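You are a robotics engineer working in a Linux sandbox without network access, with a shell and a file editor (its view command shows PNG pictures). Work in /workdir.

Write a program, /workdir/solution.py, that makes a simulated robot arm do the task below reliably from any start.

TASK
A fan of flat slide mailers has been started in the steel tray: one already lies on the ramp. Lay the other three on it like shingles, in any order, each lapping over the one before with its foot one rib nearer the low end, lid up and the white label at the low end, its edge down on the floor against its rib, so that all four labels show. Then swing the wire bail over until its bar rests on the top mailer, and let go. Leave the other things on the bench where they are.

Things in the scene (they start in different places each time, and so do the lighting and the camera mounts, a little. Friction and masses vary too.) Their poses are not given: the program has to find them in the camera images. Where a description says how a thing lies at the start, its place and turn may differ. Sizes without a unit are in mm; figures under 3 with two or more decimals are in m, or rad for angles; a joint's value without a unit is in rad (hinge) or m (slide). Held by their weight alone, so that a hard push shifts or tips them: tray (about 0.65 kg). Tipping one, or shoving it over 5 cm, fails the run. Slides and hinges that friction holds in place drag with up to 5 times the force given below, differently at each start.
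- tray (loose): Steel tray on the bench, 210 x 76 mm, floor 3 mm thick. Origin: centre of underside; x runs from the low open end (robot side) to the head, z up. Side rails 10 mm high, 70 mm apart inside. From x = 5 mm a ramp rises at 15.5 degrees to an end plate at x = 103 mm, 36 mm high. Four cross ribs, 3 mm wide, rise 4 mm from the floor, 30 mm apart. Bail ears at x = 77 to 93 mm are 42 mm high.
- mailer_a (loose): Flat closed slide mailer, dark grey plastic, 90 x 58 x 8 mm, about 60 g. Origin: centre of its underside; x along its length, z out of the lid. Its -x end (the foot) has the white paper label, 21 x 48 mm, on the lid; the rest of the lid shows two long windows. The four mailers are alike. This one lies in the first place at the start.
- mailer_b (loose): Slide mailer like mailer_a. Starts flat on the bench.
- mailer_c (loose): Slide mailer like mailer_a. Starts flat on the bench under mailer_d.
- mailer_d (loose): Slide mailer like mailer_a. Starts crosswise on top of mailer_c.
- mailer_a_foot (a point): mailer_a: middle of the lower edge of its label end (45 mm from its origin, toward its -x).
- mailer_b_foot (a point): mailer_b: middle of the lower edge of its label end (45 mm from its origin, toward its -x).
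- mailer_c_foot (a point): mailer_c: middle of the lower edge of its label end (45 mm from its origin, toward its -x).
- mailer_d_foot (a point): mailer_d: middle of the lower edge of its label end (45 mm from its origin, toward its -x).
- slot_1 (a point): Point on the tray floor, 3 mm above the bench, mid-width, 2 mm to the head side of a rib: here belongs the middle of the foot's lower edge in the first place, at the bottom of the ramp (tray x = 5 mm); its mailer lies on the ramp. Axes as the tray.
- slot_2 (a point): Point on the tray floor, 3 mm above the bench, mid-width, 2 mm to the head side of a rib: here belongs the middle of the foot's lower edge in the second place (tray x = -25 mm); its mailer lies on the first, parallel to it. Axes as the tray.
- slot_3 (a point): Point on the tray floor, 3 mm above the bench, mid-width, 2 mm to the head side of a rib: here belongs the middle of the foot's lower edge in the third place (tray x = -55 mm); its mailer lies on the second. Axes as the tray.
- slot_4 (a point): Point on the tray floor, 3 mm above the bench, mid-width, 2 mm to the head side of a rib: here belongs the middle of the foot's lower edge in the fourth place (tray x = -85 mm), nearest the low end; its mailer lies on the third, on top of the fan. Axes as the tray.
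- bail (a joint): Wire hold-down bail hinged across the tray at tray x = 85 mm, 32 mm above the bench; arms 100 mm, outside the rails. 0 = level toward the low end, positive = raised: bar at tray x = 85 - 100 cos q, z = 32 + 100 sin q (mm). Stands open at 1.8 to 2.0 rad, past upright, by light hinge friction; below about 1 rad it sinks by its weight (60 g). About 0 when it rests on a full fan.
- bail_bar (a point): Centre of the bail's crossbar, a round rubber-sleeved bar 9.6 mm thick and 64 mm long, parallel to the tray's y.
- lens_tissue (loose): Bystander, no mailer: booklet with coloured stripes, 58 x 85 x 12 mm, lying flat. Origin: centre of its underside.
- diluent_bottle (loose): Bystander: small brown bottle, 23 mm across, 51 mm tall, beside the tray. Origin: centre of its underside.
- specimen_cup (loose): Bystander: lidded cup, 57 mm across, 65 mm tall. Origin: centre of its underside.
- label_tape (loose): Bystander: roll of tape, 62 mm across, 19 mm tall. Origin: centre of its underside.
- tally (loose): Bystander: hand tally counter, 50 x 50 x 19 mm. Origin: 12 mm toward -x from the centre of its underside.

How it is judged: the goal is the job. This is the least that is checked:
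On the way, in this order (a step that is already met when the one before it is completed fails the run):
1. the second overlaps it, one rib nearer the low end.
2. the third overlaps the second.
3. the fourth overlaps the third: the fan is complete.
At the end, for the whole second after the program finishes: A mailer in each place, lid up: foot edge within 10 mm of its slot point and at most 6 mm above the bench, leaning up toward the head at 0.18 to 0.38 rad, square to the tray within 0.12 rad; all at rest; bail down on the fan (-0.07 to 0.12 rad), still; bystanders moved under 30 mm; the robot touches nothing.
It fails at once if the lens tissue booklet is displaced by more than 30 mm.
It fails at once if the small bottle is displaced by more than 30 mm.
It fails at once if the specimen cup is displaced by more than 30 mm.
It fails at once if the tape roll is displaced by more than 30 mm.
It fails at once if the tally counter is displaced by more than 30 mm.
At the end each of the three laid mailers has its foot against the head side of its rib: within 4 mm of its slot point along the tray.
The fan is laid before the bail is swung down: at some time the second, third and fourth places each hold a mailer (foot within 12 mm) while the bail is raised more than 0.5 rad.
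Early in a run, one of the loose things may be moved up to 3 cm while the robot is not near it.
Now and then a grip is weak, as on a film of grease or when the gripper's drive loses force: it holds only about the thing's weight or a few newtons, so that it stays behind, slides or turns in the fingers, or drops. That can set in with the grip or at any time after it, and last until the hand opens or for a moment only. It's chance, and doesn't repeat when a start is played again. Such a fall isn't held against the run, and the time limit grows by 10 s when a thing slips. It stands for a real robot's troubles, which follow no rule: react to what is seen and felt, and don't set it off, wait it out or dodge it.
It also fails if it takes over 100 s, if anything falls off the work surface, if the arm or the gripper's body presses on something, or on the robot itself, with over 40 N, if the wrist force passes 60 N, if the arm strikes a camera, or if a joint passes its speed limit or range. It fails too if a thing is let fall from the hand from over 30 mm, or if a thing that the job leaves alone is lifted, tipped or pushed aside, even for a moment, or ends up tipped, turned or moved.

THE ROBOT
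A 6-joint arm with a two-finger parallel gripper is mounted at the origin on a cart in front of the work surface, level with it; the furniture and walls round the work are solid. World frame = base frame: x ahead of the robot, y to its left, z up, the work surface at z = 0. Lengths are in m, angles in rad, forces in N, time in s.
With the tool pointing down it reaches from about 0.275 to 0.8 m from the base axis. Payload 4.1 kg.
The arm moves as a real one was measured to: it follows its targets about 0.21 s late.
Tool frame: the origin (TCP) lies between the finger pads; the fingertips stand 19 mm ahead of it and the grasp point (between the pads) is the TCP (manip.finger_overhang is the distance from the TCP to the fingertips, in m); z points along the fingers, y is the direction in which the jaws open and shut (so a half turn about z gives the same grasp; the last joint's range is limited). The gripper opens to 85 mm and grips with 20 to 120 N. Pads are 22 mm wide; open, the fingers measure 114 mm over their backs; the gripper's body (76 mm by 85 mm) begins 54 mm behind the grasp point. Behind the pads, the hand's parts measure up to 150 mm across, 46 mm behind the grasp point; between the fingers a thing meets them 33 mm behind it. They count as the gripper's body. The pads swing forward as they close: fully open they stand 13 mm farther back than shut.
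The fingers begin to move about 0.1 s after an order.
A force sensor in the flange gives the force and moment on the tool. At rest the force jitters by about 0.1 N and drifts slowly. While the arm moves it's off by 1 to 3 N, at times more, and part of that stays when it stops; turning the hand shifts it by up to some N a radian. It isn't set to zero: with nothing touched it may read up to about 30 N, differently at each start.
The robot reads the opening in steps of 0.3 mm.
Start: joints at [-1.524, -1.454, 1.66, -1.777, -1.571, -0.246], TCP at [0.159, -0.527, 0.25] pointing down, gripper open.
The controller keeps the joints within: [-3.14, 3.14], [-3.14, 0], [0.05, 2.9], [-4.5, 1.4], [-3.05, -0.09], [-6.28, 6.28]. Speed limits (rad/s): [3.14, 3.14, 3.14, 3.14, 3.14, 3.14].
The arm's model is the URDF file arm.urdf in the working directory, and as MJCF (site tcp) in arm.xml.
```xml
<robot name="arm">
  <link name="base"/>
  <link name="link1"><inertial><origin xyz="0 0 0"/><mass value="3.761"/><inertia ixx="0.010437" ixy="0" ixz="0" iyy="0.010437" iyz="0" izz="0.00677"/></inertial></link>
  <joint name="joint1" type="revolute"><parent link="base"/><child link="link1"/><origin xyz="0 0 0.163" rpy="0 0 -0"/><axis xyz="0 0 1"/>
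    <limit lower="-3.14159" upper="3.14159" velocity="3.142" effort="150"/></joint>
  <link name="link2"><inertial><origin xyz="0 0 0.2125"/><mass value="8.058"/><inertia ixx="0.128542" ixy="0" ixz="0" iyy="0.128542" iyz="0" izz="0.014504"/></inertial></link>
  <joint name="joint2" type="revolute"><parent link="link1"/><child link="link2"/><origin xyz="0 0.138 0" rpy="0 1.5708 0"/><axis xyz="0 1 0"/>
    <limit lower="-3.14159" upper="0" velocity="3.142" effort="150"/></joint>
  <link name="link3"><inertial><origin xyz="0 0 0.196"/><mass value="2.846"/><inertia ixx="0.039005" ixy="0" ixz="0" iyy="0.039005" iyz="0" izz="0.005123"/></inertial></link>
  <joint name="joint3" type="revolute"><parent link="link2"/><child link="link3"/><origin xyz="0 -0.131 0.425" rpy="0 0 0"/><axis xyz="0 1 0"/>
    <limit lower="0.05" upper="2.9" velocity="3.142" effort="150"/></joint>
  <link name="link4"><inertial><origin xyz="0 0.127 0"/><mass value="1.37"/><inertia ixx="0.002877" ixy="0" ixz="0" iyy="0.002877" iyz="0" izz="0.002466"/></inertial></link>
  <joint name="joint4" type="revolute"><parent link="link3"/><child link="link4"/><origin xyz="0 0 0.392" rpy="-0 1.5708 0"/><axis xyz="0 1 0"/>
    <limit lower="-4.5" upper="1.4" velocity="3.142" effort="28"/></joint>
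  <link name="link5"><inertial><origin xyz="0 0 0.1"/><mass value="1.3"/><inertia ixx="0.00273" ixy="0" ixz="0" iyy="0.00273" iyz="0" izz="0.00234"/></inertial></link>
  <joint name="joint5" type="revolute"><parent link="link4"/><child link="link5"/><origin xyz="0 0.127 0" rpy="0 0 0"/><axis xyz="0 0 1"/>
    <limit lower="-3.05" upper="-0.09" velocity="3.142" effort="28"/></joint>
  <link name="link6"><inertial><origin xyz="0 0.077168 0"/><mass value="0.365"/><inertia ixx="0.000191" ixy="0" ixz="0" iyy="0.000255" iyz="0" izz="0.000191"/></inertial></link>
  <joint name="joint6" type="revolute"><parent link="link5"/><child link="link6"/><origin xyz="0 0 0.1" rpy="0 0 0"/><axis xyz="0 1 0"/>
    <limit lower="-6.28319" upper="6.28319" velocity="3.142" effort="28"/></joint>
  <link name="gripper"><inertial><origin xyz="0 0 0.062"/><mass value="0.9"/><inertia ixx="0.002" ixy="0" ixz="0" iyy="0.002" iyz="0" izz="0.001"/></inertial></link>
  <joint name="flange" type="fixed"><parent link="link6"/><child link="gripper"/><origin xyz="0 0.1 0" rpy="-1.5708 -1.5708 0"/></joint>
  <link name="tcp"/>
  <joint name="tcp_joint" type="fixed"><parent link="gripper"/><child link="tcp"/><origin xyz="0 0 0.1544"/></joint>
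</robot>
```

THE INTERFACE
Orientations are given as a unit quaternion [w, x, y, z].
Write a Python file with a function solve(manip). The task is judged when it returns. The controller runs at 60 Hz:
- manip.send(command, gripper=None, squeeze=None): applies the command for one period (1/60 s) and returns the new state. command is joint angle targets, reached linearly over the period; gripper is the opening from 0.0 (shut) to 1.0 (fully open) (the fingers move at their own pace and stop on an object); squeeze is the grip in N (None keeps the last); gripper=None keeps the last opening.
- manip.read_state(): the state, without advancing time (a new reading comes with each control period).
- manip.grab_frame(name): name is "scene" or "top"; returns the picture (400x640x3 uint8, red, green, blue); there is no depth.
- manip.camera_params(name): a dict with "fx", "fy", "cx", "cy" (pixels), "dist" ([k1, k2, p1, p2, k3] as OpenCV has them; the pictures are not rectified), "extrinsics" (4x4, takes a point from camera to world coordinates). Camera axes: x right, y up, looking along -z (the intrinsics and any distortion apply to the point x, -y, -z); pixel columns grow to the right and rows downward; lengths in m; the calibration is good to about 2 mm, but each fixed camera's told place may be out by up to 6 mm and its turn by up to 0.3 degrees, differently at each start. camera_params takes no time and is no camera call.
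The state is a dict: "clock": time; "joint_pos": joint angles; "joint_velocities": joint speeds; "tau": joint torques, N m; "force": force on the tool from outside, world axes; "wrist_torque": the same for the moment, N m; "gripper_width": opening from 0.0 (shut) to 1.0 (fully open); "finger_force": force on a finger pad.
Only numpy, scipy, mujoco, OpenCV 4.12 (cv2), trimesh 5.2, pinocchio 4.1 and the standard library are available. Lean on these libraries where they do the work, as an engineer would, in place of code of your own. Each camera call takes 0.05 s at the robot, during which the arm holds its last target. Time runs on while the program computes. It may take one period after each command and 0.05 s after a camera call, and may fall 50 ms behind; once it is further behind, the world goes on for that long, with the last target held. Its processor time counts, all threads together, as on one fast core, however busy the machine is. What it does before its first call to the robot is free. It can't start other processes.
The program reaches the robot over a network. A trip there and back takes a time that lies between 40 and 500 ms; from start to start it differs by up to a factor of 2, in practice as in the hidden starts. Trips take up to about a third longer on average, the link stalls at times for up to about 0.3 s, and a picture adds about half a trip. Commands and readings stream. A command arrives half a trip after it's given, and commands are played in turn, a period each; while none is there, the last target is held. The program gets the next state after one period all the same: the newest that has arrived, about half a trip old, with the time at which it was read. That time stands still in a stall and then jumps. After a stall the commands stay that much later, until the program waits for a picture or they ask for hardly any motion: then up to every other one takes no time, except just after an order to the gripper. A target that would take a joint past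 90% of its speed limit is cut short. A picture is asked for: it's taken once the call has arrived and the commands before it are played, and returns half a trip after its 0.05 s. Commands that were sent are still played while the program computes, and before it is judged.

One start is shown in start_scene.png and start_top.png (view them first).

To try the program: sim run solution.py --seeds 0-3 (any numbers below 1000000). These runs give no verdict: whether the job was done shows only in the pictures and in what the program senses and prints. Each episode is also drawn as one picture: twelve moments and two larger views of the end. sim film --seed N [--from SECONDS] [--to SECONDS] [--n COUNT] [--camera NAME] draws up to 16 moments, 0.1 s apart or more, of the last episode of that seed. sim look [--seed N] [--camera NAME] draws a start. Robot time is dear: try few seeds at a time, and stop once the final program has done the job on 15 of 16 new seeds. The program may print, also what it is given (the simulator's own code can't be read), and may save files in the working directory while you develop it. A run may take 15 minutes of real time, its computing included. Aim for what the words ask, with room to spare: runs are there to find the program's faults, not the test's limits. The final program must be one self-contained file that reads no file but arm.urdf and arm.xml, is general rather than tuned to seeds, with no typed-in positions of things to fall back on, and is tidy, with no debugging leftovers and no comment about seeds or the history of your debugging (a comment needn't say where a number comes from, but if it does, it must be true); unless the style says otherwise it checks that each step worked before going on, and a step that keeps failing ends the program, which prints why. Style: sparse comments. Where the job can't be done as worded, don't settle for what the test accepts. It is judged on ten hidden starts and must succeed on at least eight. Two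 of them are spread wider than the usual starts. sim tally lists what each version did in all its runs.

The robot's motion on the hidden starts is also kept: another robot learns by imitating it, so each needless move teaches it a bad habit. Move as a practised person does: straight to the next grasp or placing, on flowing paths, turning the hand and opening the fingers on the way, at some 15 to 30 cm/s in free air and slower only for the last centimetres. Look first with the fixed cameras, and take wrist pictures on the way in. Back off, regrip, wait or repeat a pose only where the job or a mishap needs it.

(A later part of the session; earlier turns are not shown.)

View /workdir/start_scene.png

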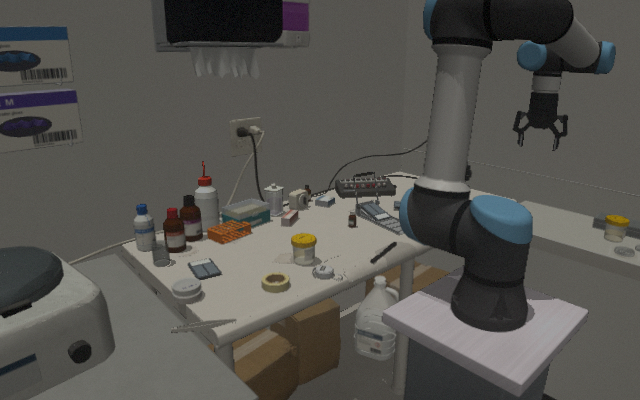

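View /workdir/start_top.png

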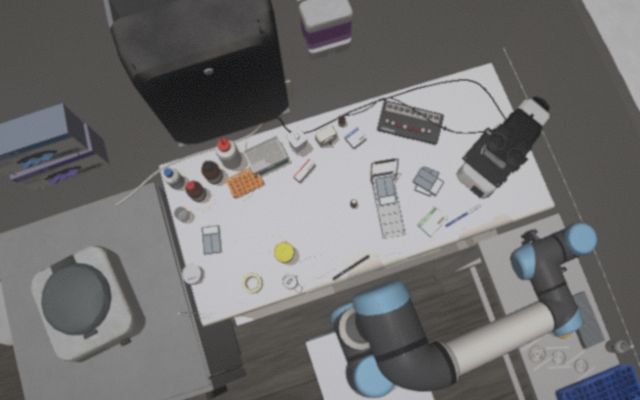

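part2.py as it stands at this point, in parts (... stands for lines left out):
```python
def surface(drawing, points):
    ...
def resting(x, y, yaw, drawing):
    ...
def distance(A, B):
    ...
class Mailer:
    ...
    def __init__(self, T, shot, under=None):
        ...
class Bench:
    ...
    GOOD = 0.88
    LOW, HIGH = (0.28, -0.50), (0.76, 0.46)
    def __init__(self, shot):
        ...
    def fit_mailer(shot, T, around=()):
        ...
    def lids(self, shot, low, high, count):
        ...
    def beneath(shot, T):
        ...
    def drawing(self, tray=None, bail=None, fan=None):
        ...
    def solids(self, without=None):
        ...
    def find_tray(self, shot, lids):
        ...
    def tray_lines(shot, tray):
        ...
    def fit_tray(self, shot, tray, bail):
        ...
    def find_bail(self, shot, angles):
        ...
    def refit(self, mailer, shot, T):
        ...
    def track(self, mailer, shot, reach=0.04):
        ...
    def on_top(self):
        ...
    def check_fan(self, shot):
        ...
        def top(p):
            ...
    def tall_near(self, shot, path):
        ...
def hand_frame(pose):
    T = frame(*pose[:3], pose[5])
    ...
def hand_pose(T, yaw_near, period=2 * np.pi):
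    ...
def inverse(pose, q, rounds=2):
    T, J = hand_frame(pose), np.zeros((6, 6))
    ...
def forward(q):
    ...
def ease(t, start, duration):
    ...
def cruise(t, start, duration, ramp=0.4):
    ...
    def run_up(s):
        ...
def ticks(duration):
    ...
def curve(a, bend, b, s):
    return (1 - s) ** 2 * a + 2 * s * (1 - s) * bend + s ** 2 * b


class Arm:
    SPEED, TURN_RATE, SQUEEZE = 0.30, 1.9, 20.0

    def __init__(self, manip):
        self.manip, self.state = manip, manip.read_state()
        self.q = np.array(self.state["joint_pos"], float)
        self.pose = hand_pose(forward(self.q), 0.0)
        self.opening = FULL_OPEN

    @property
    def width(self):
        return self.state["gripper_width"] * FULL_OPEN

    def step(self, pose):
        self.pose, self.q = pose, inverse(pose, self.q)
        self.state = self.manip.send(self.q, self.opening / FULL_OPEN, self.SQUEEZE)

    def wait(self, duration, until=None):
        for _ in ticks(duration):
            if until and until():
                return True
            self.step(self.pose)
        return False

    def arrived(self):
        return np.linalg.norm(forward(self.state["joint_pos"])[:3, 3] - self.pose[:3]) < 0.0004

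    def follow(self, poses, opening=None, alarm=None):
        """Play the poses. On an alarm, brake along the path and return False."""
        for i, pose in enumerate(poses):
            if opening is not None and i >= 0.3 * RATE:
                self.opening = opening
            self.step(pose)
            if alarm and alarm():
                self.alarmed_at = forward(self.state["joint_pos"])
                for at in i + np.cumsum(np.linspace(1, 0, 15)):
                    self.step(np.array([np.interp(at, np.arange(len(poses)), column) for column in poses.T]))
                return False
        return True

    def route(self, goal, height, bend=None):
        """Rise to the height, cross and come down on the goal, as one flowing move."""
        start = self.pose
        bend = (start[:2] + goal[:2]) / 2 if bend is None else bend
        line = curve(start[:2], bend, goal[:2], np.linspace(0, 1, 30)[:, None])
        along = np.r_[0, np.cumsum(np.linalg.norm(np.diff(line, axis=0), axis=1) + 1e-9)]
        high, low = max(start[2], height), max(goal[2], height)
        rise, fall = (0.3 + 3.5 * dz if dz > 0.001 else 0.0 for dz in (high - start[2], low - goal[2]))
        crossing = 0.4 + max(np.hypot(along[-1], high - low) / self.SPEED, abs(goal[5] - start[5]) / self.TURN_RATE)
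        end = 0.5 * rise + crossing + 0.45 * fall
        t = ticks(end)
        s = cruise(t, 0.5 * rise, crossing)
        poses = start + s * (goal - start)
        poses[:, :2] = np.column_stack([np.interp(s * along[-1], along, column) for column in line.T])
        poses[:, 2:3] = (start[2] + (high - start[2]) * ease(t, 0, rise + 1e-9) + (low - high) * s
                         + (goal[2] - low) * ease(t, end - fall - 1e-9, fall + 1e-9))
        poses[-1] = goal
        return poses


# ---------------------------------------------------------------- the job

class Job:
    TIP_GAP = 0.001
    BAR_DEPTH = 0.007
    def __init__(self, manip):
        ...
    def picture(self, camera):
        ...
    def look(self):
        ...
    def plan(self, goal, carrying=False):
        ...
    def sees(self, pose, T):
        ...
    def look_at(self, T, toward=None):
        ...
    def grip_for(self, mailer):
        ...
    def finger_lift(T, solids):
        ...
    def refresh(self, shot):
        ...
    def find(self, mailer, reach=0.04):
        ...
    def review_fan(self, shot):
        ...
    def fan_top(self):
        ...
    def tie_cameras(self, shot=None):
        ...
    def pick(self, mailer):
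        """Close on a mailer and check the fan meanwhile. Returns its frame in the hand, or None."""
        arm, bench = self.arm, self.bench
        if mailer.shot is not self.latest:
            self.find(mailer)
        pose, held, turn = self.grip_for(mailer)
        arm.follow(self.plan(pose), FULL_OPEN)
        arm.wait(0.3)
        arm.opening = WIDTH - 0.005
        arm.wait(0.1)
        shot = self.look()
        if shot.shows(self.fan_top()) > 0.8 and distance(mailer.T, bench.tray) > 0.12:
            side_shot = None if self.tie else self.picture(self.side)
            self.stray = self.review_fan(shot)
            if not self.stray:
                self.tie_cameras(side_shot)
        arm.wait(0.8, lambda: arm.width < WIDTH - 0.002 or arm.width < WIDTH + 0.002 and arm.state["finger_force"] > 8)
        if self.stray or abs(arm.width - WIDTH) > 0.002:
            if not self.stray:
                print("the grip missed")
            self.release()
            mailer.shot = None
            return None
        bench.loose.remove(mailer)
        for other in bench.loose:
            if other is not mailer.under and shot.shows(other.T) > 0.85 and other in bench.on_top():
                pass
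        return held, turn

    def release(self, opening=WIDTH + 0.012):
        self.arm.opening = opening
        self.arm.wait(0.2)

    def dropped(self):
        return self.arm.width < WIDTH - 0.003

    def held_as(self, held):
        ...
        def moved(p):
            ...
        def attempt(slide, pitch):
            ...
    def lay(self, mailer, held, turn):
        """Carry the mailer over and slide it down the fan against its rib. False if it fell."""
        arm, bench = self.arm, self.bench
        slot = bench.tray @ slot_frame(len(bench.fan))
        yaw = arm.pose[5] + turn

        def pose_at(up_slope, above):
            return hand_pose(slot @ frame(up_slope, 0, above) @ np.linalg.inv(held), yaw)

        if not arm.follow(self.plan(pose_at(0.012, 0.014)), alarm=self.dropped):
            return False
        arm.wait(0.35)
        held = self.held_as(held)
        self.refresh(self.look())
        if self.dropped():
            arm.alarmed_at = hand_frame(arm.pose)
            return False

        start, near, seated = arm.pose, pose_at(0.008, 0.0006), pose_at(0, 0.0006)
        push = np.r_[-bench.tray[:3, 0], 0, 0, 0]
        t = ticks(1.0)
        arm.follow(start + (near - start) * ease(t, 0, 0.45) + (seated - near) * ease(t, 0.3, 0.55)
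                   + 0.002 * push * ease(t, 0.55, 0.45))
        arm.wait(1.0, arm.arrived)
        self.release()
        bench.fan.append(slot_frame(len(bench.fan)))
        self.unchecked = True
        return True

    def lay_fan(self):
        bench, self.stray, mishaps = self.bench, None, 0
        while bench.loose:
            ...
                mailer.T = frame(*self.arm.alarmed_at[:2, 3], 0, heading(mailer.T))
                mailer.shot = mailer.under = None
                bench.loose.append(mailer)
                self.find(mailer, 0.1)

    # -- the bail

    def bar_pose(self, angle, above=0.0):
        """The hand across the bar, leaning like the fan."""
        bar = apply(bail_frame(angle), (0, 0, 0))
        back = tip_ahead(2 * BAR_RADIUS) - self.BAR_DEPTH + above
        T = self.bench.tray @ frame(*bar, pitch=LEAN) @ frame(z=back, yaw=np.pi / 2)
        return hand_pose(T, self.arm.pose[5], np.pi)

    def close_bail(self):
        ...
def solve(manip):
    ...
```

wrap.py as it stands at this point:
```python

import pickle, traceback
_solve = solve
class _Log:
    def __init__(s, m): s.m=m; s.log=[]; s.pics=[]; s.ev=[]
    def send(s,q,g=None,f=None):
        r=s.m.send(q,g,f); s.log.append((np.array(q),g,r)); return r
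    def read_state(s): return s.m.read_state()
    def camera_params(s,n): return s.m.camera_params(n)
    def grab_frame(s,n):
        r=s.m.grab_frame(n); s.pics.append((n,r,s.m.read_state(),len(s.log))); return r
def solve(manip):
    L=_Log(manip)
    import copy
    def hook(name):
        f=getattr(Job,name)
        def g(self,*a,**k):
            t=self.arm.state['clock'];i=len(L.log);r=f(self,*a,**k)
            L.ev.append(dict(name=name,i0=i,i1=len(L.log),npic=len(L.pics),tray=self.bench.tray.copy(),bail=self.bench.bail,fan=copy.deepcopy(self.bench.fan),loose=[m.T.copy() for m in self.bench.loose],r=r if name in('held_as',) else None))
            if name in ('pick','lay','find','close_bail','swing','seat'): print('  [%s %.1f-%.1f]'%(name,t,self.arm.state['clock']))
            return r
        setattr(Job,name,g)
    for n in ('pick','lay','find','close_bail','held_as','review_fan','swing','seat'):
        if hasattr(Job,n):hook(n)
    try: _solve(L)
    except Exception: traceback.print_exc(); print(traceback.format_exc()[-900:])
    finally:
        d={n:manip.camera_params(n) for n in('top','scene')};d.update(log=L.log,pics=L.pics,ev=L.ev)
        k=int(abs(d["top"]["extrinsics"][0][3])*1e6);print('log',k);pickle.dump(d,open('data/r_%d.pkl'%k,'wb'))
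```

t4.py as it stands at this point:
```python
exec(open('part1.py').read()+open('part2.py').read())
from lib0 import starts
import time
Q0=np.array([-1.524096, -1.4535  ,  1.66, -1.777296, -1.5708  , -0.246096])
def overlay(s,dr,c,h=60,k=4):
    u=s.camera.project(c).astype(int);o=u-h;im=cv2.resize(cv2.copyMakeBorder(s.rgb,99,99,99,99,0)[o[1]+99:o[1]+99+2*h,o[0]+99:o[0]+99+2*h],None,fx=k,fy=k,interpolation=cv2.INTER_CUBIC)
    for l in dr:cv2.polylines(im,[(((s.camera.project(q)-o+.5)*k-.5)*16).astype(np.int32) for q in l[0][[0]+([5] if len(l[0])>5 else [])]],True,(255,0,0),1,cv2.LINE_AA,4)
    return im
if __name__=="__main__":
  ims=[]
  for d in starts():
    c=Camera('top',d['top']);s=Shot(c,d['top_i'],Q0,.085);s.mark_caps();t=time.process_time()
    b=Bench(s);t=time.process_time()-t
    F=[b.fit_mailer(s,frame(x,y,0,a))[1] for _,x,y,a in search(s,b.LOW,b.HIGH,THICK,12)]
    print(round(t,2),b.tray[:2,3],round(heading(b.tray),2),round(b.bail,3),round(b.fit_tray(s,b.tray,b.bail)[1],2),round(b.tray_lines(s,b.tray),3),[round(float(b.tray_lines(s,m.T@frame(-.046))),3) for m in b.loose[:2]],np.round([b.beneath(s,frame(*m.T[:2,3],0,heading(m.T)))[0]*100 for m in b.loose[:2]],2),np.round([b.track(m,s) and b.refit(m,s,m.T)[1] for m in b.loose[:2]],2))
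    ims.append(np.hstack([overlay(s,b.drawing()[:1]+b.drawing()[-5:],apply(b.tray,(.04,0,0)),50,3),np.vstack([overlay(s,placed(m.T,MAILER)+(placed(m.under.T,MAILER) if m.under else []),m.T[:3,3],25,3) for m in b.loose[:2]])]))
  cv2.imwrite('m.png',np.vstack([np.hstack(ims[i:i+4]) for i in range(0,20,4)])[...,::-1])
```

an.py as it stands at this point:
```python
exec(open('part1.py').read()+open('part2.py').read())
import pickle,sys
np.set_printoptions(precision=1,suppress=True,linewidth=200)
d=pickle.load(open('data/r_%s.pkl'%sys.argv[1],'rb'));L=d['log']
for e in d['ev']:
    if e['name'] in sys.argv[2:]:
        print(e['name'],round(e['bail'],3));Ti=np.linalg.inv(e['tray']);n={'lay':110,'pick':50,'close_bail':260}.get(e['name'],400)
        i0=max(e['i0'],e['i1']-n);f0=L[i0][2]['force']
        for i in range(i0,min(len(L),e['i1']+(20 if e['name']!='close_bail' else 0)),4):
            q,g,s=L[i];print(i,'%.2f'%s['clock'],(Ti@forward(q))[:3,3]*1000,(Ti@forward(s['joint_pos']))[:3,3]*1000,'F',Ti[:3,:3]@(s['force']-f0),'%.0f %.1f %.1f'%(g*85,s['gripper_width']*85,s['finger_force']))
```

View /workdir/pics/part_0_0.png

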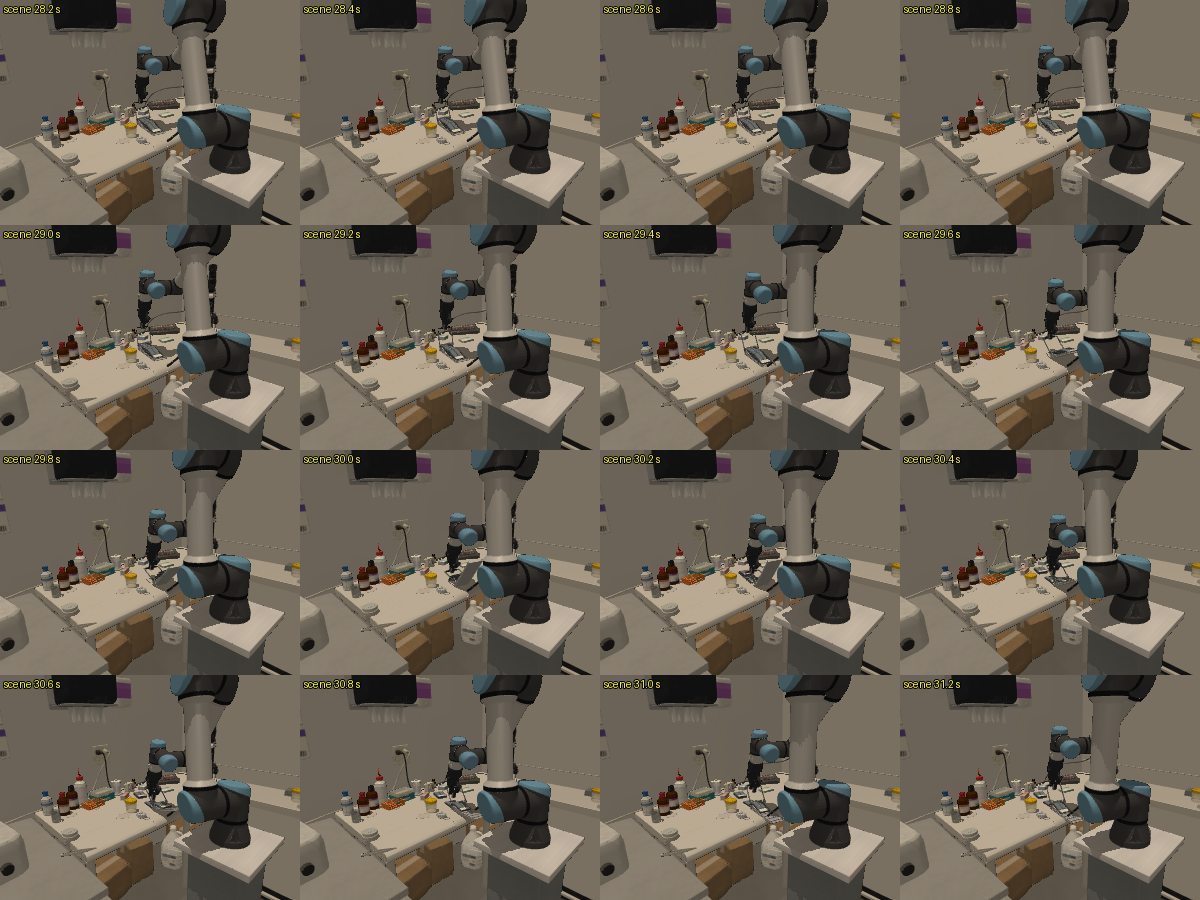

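```bash
cd /workdir; python3 - <<'E'
s=open('part2.py').read()
a=s.index("    def bar_pose(");b=s.index("def solve(")
s=s[:a]+'''    def cage_pose(self, angle, lean, depth):
        """The hand astride the bar, with the fingertips `depth` past its centre."""
        bar = apply(bail_frame(angle), (0, 0, 0))
        T = self.bench.tray @ frame(*bar, pitch=lean) @ frame(z=tip_ahead(self.CAGE) - depth, yaw=np.pi / 2)
        return hand_pose(T, self.arm.pose[5], np.pi)

    def close_bail(self):
        arm, bench = self.arm, self.bench
        lean = np.clip((np.hypot(*(bench.tray @ bail_frame(bench.bail))[:2, 3]) - 0.72) / 0.27, 0, LEAN)
        start, goal, over = arm.pose, self.cage_pose(bench.bail, lean, 0.016), self.cage_pose(bench.bail, lean, -0.02)
        t = ticks(1.65)
        path = start + (over - start) * cruise(t, 0.25, 1.05) + (goal - over) * ease(t, 1.15, 0.5)
        path[:, 2:3] = start[2] + (over[2] - start[2]) * ease(t, 0, 0.95) + (goal[2] - over[2]) * ease(t, 1.15, 0.5)
        arm.follow(path, 0.036)
        arm.wait(0.3)
        self.review_fan(self.look())

        def over_lid(angle):
            return apply(np.linalg.inv(slot_frame(3)) @ bail_frame(angle), (0, 0, 0))[2] - THICK

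        rest = np.interp(BAR_RADIUS, (over_lid(0), over_lid(0.2)), (0, 0.2))
        s = cruise(ticks(2.0)[:, 0], 0, 2.0, 0.6)
        angles = bench.bail + (rest - bench.bail) * s
        depths = np.interp(angles, (rest, 0.3, 1.2), (BAR_RADIUS - 0.002, 0.012, 0.016))
        path = np.array([self.cage_pose(*p) for p in zip(angles, lean + (LEAN - lean) * np.minimum(1.3 * s, 1), depths)])
        arm.opening = self.CAGE
        arm.follow(path + (arm.pose - path[0]) * (1 - ease(ticks(2.0), 0, 0.5)))
        arm.wait(0.3)
        self.release(0.03)
        shot = self.look_at(self.fan_top())
        bench.find_bail(shot, np.arange(0, 2.11, 0.05))
        print("bail", bench.bail)
        bench.check_fan(shot)
        self.picture(self.side)


'''+s[b:]
s=s.replace("BAR_DEPTH = 0.007","CAGE = 0.0145")
s=s.replace('''        self.refresh(self.look())
        if self.dropped''','''        if self.dropped''')
s=s.replace('''        self.release()
        bench.fan.append(slot_frame(len(bench.fan)))
''','''        bench.fan.append(slot_frame(len(bench.fan)))
        if bench.loose:
            self.release(wait=0.1)
            self.refresh(self.look())
        else:
            self.release()
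''')
s=s.replace('''opening=WIDTH + 0.012):
        self.arm.opening = opening
        self.arm.wait(0.2)''','''opening=WIDTH + 0.012, wait=0.2):
        self.arm.opening = opening
        self.arm.wait(wait)''')
s=s.replace('''        for other in bench.loose:
            if other is not mailer.under and shot.shows(other.T) > 0.85 and other in bench.on_top():
                pass
''','')
open('part2.py','w').write(s)
E
cat part1.py part2.py wrap.py > dev.py; sim run dev.py --seeds 0-2
```

```text
seed 0: ran (33.2 s, 0.74 s of it while the program computed)
  peaks (forces smoothed over 0.04 s; joint_speed as a share of its limit): {'wrist_N': 4.91, 'joint_speed': 0.72}
  printed:
      [find 0.2-4.1]
    tie [ 0.00707557 -0.00284975] 0.8531303196246908
      [pick 0.2-6.1]
    held [ 0.0004 -0.0013  0.021 ] 0.75 0.65
      [lay 6.1-10.4]
    place 2: foot +1.7 mm along, +2.7 mm across, turned -0.016 rad, match 0.97
      [pick 10.4-13.4]
    held [-0.0004 -0.0018  0.0079] 0.75 0.61
      [lay 13.4-17.9]
    place 3: foot +1.3 mm along, +2.2 mm across, turned -0.006 rad, match 0.97
      [pick 17.9-20.8]
    held [0.0034 0.0002 0.0104] 0.74 0.61
      [lay 20.8-25.2]
    place 4: foot -1.1 mm along, +0.7 mm across, turned +0.012 rad, match 0.97
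    bail 0.010793634918774714
    place 4: foot -0.3 mm along, +2.0 mm across, turned -0.003 rad, match 0.82
      [close_bail 25.2-31.8]
    log 140435
seed 1: ran (31.88 s, 0.6 s of it while the program computed)
  peaks (forces smoothed over 0.04 s; joint_speed as a share of its limit): {'wrist_N': 4.01, 'joint_speed': 0.84}
  printed:
      [find 0.1-2.1]
    tie [-0.00127622 -0.00393399] 0.90236506193036
      [pick 0.1-4.0]
    held [ 0.0058 -0.0014  0.017 ] 0.87 0.5
      [lay 4.0-8.0]
    place 2: foot +1.6 mm along, +3.0 mm across, turned +0.014 rad, match 0.98
      [pick 8.0-11.3]
    held [ 0.0016 -0.0011  0.0139] 0.89 0.52
      [lay 11.3-16.0]
    place 3: foot -0.2 mm along, +2.8 mm across, turned -0.003 rad, match 0.98
      [pick 16.0-19.3]
    held [ 0.0027 -0.0015  0.0029] 0.9 0.52
      [lay 19.3-24.0]
    place 4: foot -1.5 mm along, +2.0 mm across, turned +0.006 rad, match 0.79
    bail 0.08166608658617858
    place 3: foot -4.1 mm along, +3.0 mm across, turned -0.013 rad, match 0.19
      [close_bail 24.0-30.5]
    log 140211
seed 2: ran (37.25 s, 0.69 s of it while the program computed)
  peaks (forces smoothed over 0.04 s; joint_speed as a share of its limit): {'wrist_N': 17.44, 'joint_speed': 0.79}
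  printed:
      [find 0.2-2.6]
    tie [-0.00155672 -0.00854816] 0.9129633566847033
      [pick 0.2-4.7]
    held [-0.0016 -0.0023 -0.0208] 0.94 0.56
      [lay 4.7-8.4]
    place 2: foot +0.1 mm along, +1.6 mm across, turned -0.011 rad, match 0.98
      [pick 8.4-11.7]
    held [-0.001  -0.0038  0.0059] 0.91 0.59
      [lay 11.7-17.2]
    place 3: foot -0.2 mm along, +0.5 mm across, turned -0.002 rad, match 0.98
      [pick 17.2-20.5]
      [lay 20.5-21.2]
    the mailer slipped out
      [find 21.2-22.6]
      [pick 22.6-24.5]
    held [-0.0005 -0.0012 -0.0417] 0.91 0.63
      [lay 24.5-29.2]
    place 4: foot -1.3 mm along, +1.1 mm across, turned -0.005 rad, match 0.98
    bail 0.08352230936713993
    place 4: foot -2.3 mm along, +1.4 mm across, turned +0.000 rad, match 0.84
      [close_bail 29.2-35.9]
    log 126483
seed 0 drawn, picture: /workdir/pics/film_25_0.png
seed 1 drawn, picture: /workdir/pics/film_25_1.png
seed 2 drawn, picture: /workdir/pics/film_25_2.png
3 run
```

View /workdir/pics/film_25_2.png

```bash
cd /workdir; cat > pv.py <<'E'
exec(open('t4.py').read().split('if __name__')[0])
import pickle,sys
ims=[]
for k in sys.argv[2:]:
  d=pickle.load(open('data/r_%s.pkl'%k,'rb'))
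  for n,im,s,i in eval("d['pics'][%s]"%sys.argv[1]):
    c=Camera(n,d[n]);u=c.project(apply(d['ev'][-1]['tray'],(0,0,.03))).astype(int);im=cv2.resize(im[u[1]-55:u[1]+55,u[0]-55:u[0]+55],None,fx=3.5,fy=3.5,interpolation=cv2.INTER_CUBIC);cv2.putText(im,'%s %.1f'%(k,s['clock']),(3,15),0,.5,(255,0,0));ims.append(im)
ims+=[ims[0]*0]*(-len(ims)%5)
cv2.imwrite('m.png',np.vstack([np.hstack(ims[i:i+5]) for i in range(0,len(ims),5)])[...,::-1])
E
python3 pv.py -5: 140435 140211 126483; python3 an.py 126483 close_bail | cut -c1-110; python3 - <<'E'
import pickle,numpy as np
for k in (140435,140211,126483):
    d=pickle.load(open(f'/workdir/data/r_{k}.pkl','rb'));L=d['log']
    for e in d['ev']:
        if e['name']=='lay':
            F=np.array([l[2]['force'] for l in L[e['i0']:e['i1']]]);print(k,np.abs(F-F[0]).max(0).round(1),[(round(l[2]['gripper_width']*85,1),round(l[2]['finger_force'])) for l in L[e['i0']:e['i1']][:40:4]+L[e['i0']:e['i1']][40::40]])
E
```

View /workdir/m.png

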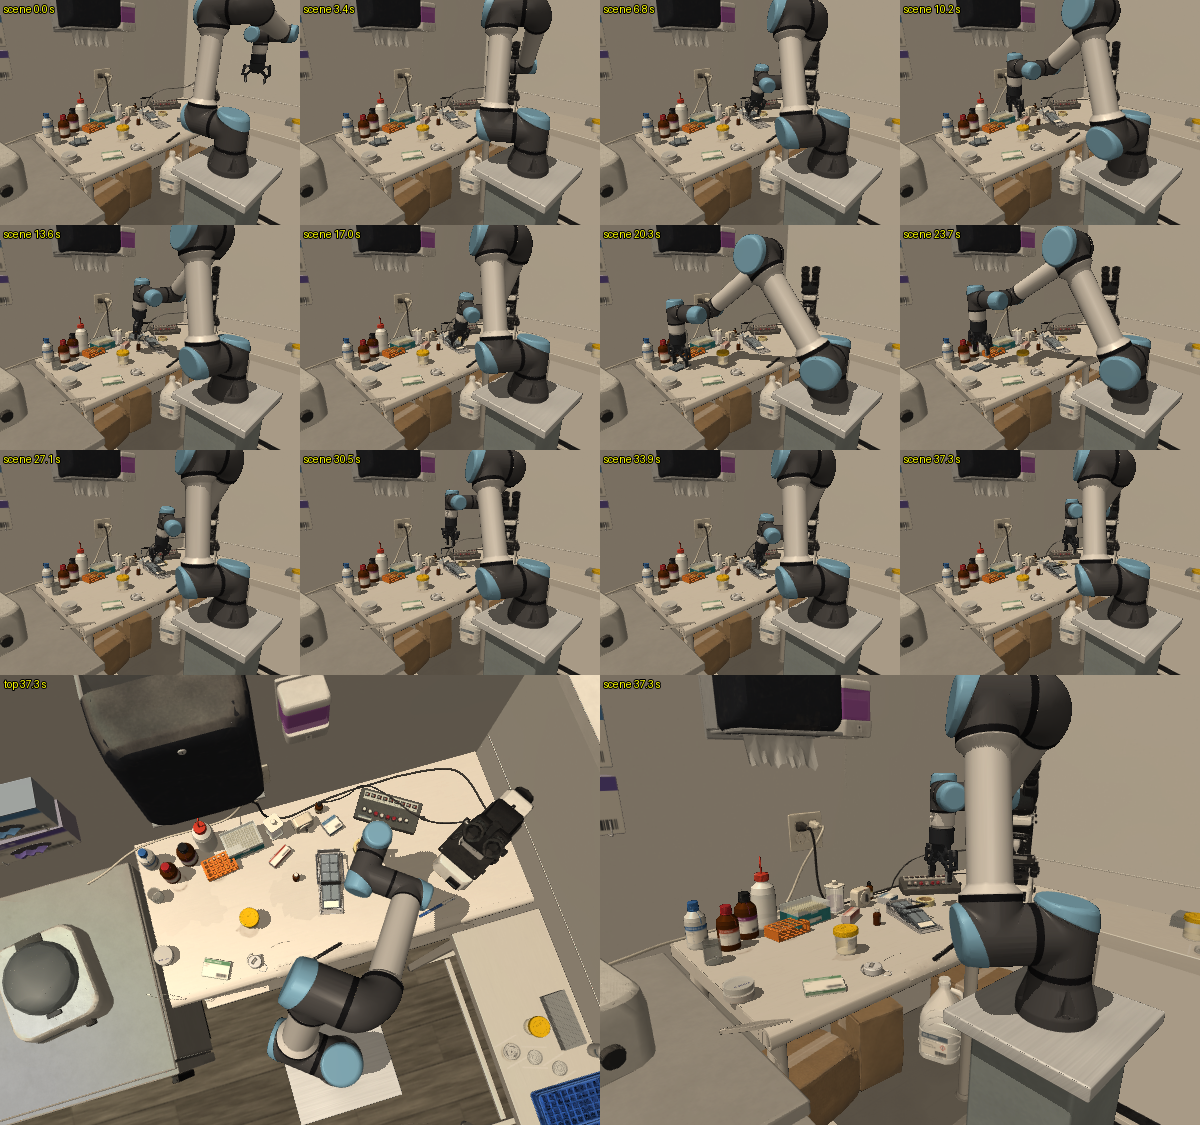

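```text
close_bail 0.084
1612 30.63 [120.5   0.8 139.7] [105.9   0.3 165.8] F [0. 0. 0.] 36 36.0 0.0
1616 30.63 [120.5   0.8 133.4] [105.9   0.3 165.8] F [0. 0. 0.] 36 36.0 0.0
1620 30.63 [120.5   0.8 130.5] [105.9   0.3 165.8] F [0. 0. 0.] 36 36.0 0.0
1624 30.63 [120.5   0.8 130.2] [105.9   0.3 165.8] F [0. 0. 0.] 36 36.0 0.0
1628 30.93 [120.5   0.8 130.2] [119.5   0.8 153.7] F [-0.   0.2  0.2] 36 36.0 0.0
1632 31.00 [120.5   0.8 130.2] [120.    0.8 152.2] F [-0.   0.5  0.4] 36 36.0 0.0
1636 31.06 [120.5   0.8 130.2] [120.3   0.8 150.8] F [0.3 0.8 1. ] 36 36.0 0.0
1640 31.13 [120.5   0.8 130.2] [120.5   0.8 146.6] F [-0.1  0.2  0.4] 36 36.0 0.0
1644 31.59 [120.5   0.8 130.2] [120.5   0.8 130.6] F [-0.   0.8 -0.2] 14 36.0 0.0
1648 31.66 [119.9   0.8 130.4] [120.5   0.8 130.4] F [0.1 0.9 0.5] 14 36.0 0.0
1652 31.73 [118.3   0.8 130.8] [120.5   0.8 130.3] F [-0.1  1.1  0.3] 14 36.0 0.0
1656 31.79 [115.4   0.8 131.6] [120.5   0.8 130.3] F [0.1 0.9 0.1] 14 33.4 0.0
1660 31.87 [111.1   0.9 132.7] [120.4   0.8 130.3] F [0.2 1.1 0. ] 14 22.6 0.0
1664 31.93 [105.5   0.8 133.8] [119.9   0.8 130.4] F [0.3 1.2 0.2] 14 15.3 0.0
1668 31.99 [ 98.5   0.8 134.9] [118.8   0.8 130.6] F [ 1.6  0.8 -0.5] 14 14.7 0.5
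1672 32.06 [ 90.5   0.8 135.5] [116.9   0.8 131.3] F [2.  1.3 0.7] 14 14.7 0.7
1676 32.12 [ 81.8   0.8 135.4] [113.8   0.8 132.2] F [2.1 0.2 0.9] 14 14.7 0.7
1680 32.17 [ 72.9   0.7 134.6] [111.2   0.7 132.8] F [2.  1.2 1.1] 14 14.7 0.7
1684 32.26 [ 64.1   0.7 133. ] [104.    0.7 134.1] F [2.5 0.6 0.7] 14 14.7 0.6
1688 32.32 [ 55.5   0.6 130.7] [ 98.4   0.7 134.8] F [1.9 1.2 0.8] 14 14.7 0.6
1692 32.39 [ 47.2   0.6 127.7] [ 90.2   0.6 135.2] F [1.1 1.3 0.7] 14 14.7 0.5
1696 32.47 [ 39.1   0.6 124.2] [ 81.2   0.6 134.9] F [1.  0.6 0.8] 14 14.7 0.4
1700 32.48 [ 31.3   0.5 120.1] [ 80.2   0.5 134.8] F [1.3 0.6 1. ] 14 14.7 0.4
1704 32.58 [ 24.    0.5 115.3] [ 67.6   0.5 132.9] F [1.1 0.6 1. ] 14 14.7 0.4
1708 32.65 [ 17.1   0.5 109.9] [ 58.3   0.4 130.6] F [-0.1  0.3 -0.4] 14 14.7 0.3
1712 32.73 [ 10.8   0.5 103.9] [ 50.1   0.4 128.1] F [ 0.7 -0.1  0.2] 14 14.7 0.3
1716 32.79 [ 5.   0.4 97.3] [ 44.7   0.4 126. ] F [1.8 0.7 0.6] 14 14.7 0.3
1720 32.86 [-0.1  0.4 90.3] [ 38.1   0.4 122.8] F [0.6 1.1 0.6] 14 14.7 0.2
1724 32.92 [-4.6  0.4 82.9] [ 31.3   0.3 118.8] F [0.7 0.  0.6] 14 14.7 0.2
1728 32.99 [-8.3  0.4 75.2] [ 24.5   0.3 114.1] F [0.5 0.5 0.2] 14 14.7 0.2
1732 33.06 [-11.2   0.4  68.1] [ 18.    0.3 108.7] F [0.5 0.3 0.4] 14 14.7 0.2
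1736 33.12 [-13.7   0.4  63.4] [ 11.9   0.2 102.7] F [-0.1  0.3 -0.4] 14 14.7 0.2
1740 33.19 [-15.4   0.3  59.3] [ 6.3  0.2 96.1] F [ 0.9  0.3 -0.2] 14 14.7 0.2
1744 33.26 [-16.5   0.3  56.2] [ 1.2  0.2 89.2] F [0.3 0.6 0.4] 14 14.7 0.2
1748 33.33 [-17.1   0.3  54. ] [-3.2  0.2 82. ] F [ 0.   1.3 -0.6] 14 14.7 0.2
1752 33.39 [-17.4   0.3  52.7] [-6.9  0.2 75.3] F [ 1.9  0.7 -1.1] 14 14.7 0.8
1756 33.46 [-17.5   0.3  52.1] [-10.    0.2  69.5] F [ 1.8  0.4 -0.5] 14 14.7 0.8
1760 33.52 [-17.5   0.3  52. ] [-12.4   0.3  64.6] F [ 0.8  0.2 -0.7] 14 14.7 0.8
1764 33.59 [-17.5   0.3  52. ] [-14.2   0.3  60.7] F [ 1.3  0.7 -0.6] 14 14.7 0.8
1768 33.64 [-17.5   0.3  52. ] [-15.2   0.3  58.3] F [ 1.4  1.  -0.4] 14 14.7 0.8
1772 33.72 [-17.5   0.3  52. ] [-16.2   0.3  55.6] F [ 1.5  0.3 -0.2] 14 14.7 0.8
1776 33.79 [-17.5   0.3  52. ] [-16.8   0.3  54. ] F [ 1.6  0.8 -0.1] 14 14.7 0.8
1780 33.86 [-17.5   0.3  52. ] [-17.1   0.3  53.1] F [ 1.4  0.4 -0.3] 30 14.7 0.8
1784 33.93 [-17.5   0.3  52. ] [-17.2   0.3  52.6] F [ 1.9  0.2 -0.4] 30 14.7 0.8
1788 33.98 [-17.5   0.3  52. ] [-17.3   0.3  52.4] F [ 2.2  0.4 -0.4] 30 14.7 0.8
1792 34.05 [-17.5   0.3  52. ] [-17.3   0.3  52.3] F [ 2.   0.5 -0.3] 30 14.7 0.8
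1796 34.12 [-17.5   0.3  53.5] [-17.4   0.3  52.1] F [ 0.2  0.6 -0.1] 30 18.2 0.0
1800 34.19 [-17.5   0.3  58.1] [-17.5   0.3  52. ] F [ 0.3  0.5 -0.3] 30 28.7 0.0
1804 34.26 [-17.5   0.3  64.2] [-17.5   0.3  52. ] F [ 0.3  0.6 -0.3] 30 29.9 0.0
1808 34.33 [-17.6  -1.3  69.3] [-17.6   0.4  52.1] F [ 0.2  0.6 -0.6] 30 29.9 0.0
1812 34.39 [-17.6  -6.2  72.6] [-17.6   0.4  53.2] F [-0.   0.8 -1.2] 85 29.9 0.0
1816 34.46 [-17.2 -15.6  76.4] [-17.6   0.3  55.8] F [ 0.3  0.3 -1.3] 85 29.9 0.0
1820 34.47 [-15.5 -29.3  82. ] [-17.6   0.3  56.2] F [ 0.2  0.7 -1.6] 85 29.9 0.0
1824 34.59 [-11.4 -46.   88.9] [-17.6  -1.   64. ] F [-1.   2.2 -1. ] 85 30.6 0.0
1828 34.65 [ -5.1 -63.3  96.3] [-17.5  -3.4  67.4] F [-0.2  0.9 -0.6] 85 38.2 0.0
1832 34.70 [  2.5 -78.6 103.2] [-17.4  -5.5  69.8] F [-0.2  1.1 -1.4] 85 45.5 0.0
1836 34.78 [  9.4 -90.3 108.7] [-17.3 -10.6  73. ] F [-0.3  1.2 -0.9] 85 58.0 0.0
1840 34.85 [ 14.6 -98.  112.5] [-16.3 -18.5  76.5] F [-0.8  1.8 -0.6] 85 67.5 0.0
1844 34.92 [  17.3 -102.   114.4] [-13.7 -29.9  81.3] F [-1.6  2.2 -1. ] 85 76.4 0.0
1848 34.98 [  18.2 -103.1  115. ] [ -9.4 -43.7  87.1] F [-1.8  2.5 -0.6] 85 84.4 0.0
1852 35.06 [  18.2 -103.2  115. ] [ -3.  -60.   94.2] F [-1.   0.4 -1.4] 85 85.0 0.0
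1856 35.12 [  18.2 -103.2  115. ] [  2.4 -71.7  99.6] F [-0.1  0.3 -0.7] 85 85.0 0.0
1860 35.18 [  18.2 -103.2  115. ] [  7.9 -82.9 104.8] F [ 0.7  0.7 -0.9] 85 85.0 0.0
1864 35.25 [  18.2 -103.2  115. ] [ 12.1 -91.1 108.8] F [ 1.   0.3 -0.1] 85 85.0 0.0
1868 35.33 [  18.2 -103.2  115. ] [ 15.3 -97.4 111.9] F [ 0.6  0.4 -0.5] 85 85.0 0.0
140435 [ 3.2 10.8  5.5] [(57.0, 23), (57.0, 23), (57.0, 23), (57.0, 22), (57.0, 22), (57.0, 22), (57.0, 22), (57.0, 22), (57.0, 22), (57.0, 22), (57.0, 22), (57.0, 22), (57.0, 22), (57.0, 22), (57.0, 22)]
140435 [ 6.1 13.3  5.9] [(57.0, 22), (57.0, 22), (57.0, 22), (57.0, 22), (57.0, 22), (57.0, 22), (57.0, 22), (57.0, 22), (57.0, 22), (57.0, 22), (57.0, 22), (57.0, 22), (57.0, 22), (57.0, 22), (57.0, 22), (57.0, 22)]
140435 [2.6 5.4 6.7] [(57.0, 22), (57.0, 22), (57.0, 22), (57.0, 22), (57.0, 21), (57.0, 22), (57.0, 22), (57.0, 22), (57.0, 22), (57.0, 22), (57.0, 22), (57.0, 22), (57.0, 22), (57.0, 22), (57.0, 22), (57.0, 22)]
140211 [5.8 7.4 6.2] [(57.0, 22), (57.0, 22), (57.0, 22), (57.0, 21), (57.0, 22), (57.0, 22), (57.0, 22), (57.0, 22), (57.0, 22), (57.0, 22), (57.0, 22), (57.0, 22), (57.0, 22), (57.0, 22), (57.0, 22)]
140211 [10.4  3.2  3.9] [(57.0, 22), (57.0, 22), (57.0, 22), (57.0, 22), (57.0, 22), (57.0, 22), (57.0, 22), (57.0, 22), (57.0, 22), (57.0, 22), (57.0, 22), (57.0, 22), (57.0, 22), (57.0, 22), (57.0, 22), (57.0, 22)]
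140211 [4.  2.9 6.2] [(57.0, 23), (57.0, 23), (57.0, 23), (57.0, 23), (57.0, 22), (57.0, 22), (57.0, 22), (57.0, 22), (57.0, 22), (57.0, 22), (57.0, 22), (57.0, 22), (57.0, 22), (57.0, 22), (57.0, 22), (57.0, 22)]
126483 [2.5 2.1 6.9] [(57.0, 22), (57.0, 22), (57.0, 22), (57.0, 22), (57.0, 22), (57.0, 22), (57.0, 22), (57.0, 22), (57.0, 22), (57.0, 22), (57.0, 22), (57.0, 22), (57.0, 22), (57.0, 22)]
126483 [ 5.4  3.3 17. ] [(57.0, 22), (57.0, 23), (57.0, 23), (57.0, 23), (57.0, 22), (57.0, 22), (57.0, 22), (57.0, 22), (57.0, 22), (57.0, 22), (57.6, 7), (56.7, 25), (56.7, 25), (56.7, 25), (56.7, 25), (56.7, 27), (56.7, 27)]
126483 [1.6 1.1 4. ] [(57.0, 22), (57.0, 22), (57.0, 22), (57.0, 22), (57.6, 4), (57.6, 2), (57.6, 1), (53.2, 0), (52.9, 0), (52.9, 0), (52.9, 0)]
126483 [4.4 2.5 5.4] [(57.0, 22), (57.0, 22), (57.0, 22), (57.0, 22), (57.0, 22), (57.0, 22), (57.0, 22), (57.0, 22), (57.0, 22), (57.0, 22), (57.0, 22), (57.0, 22), (57.0, 22), (57.0, 22), (57.0, 22), (57.0, 22)]
```

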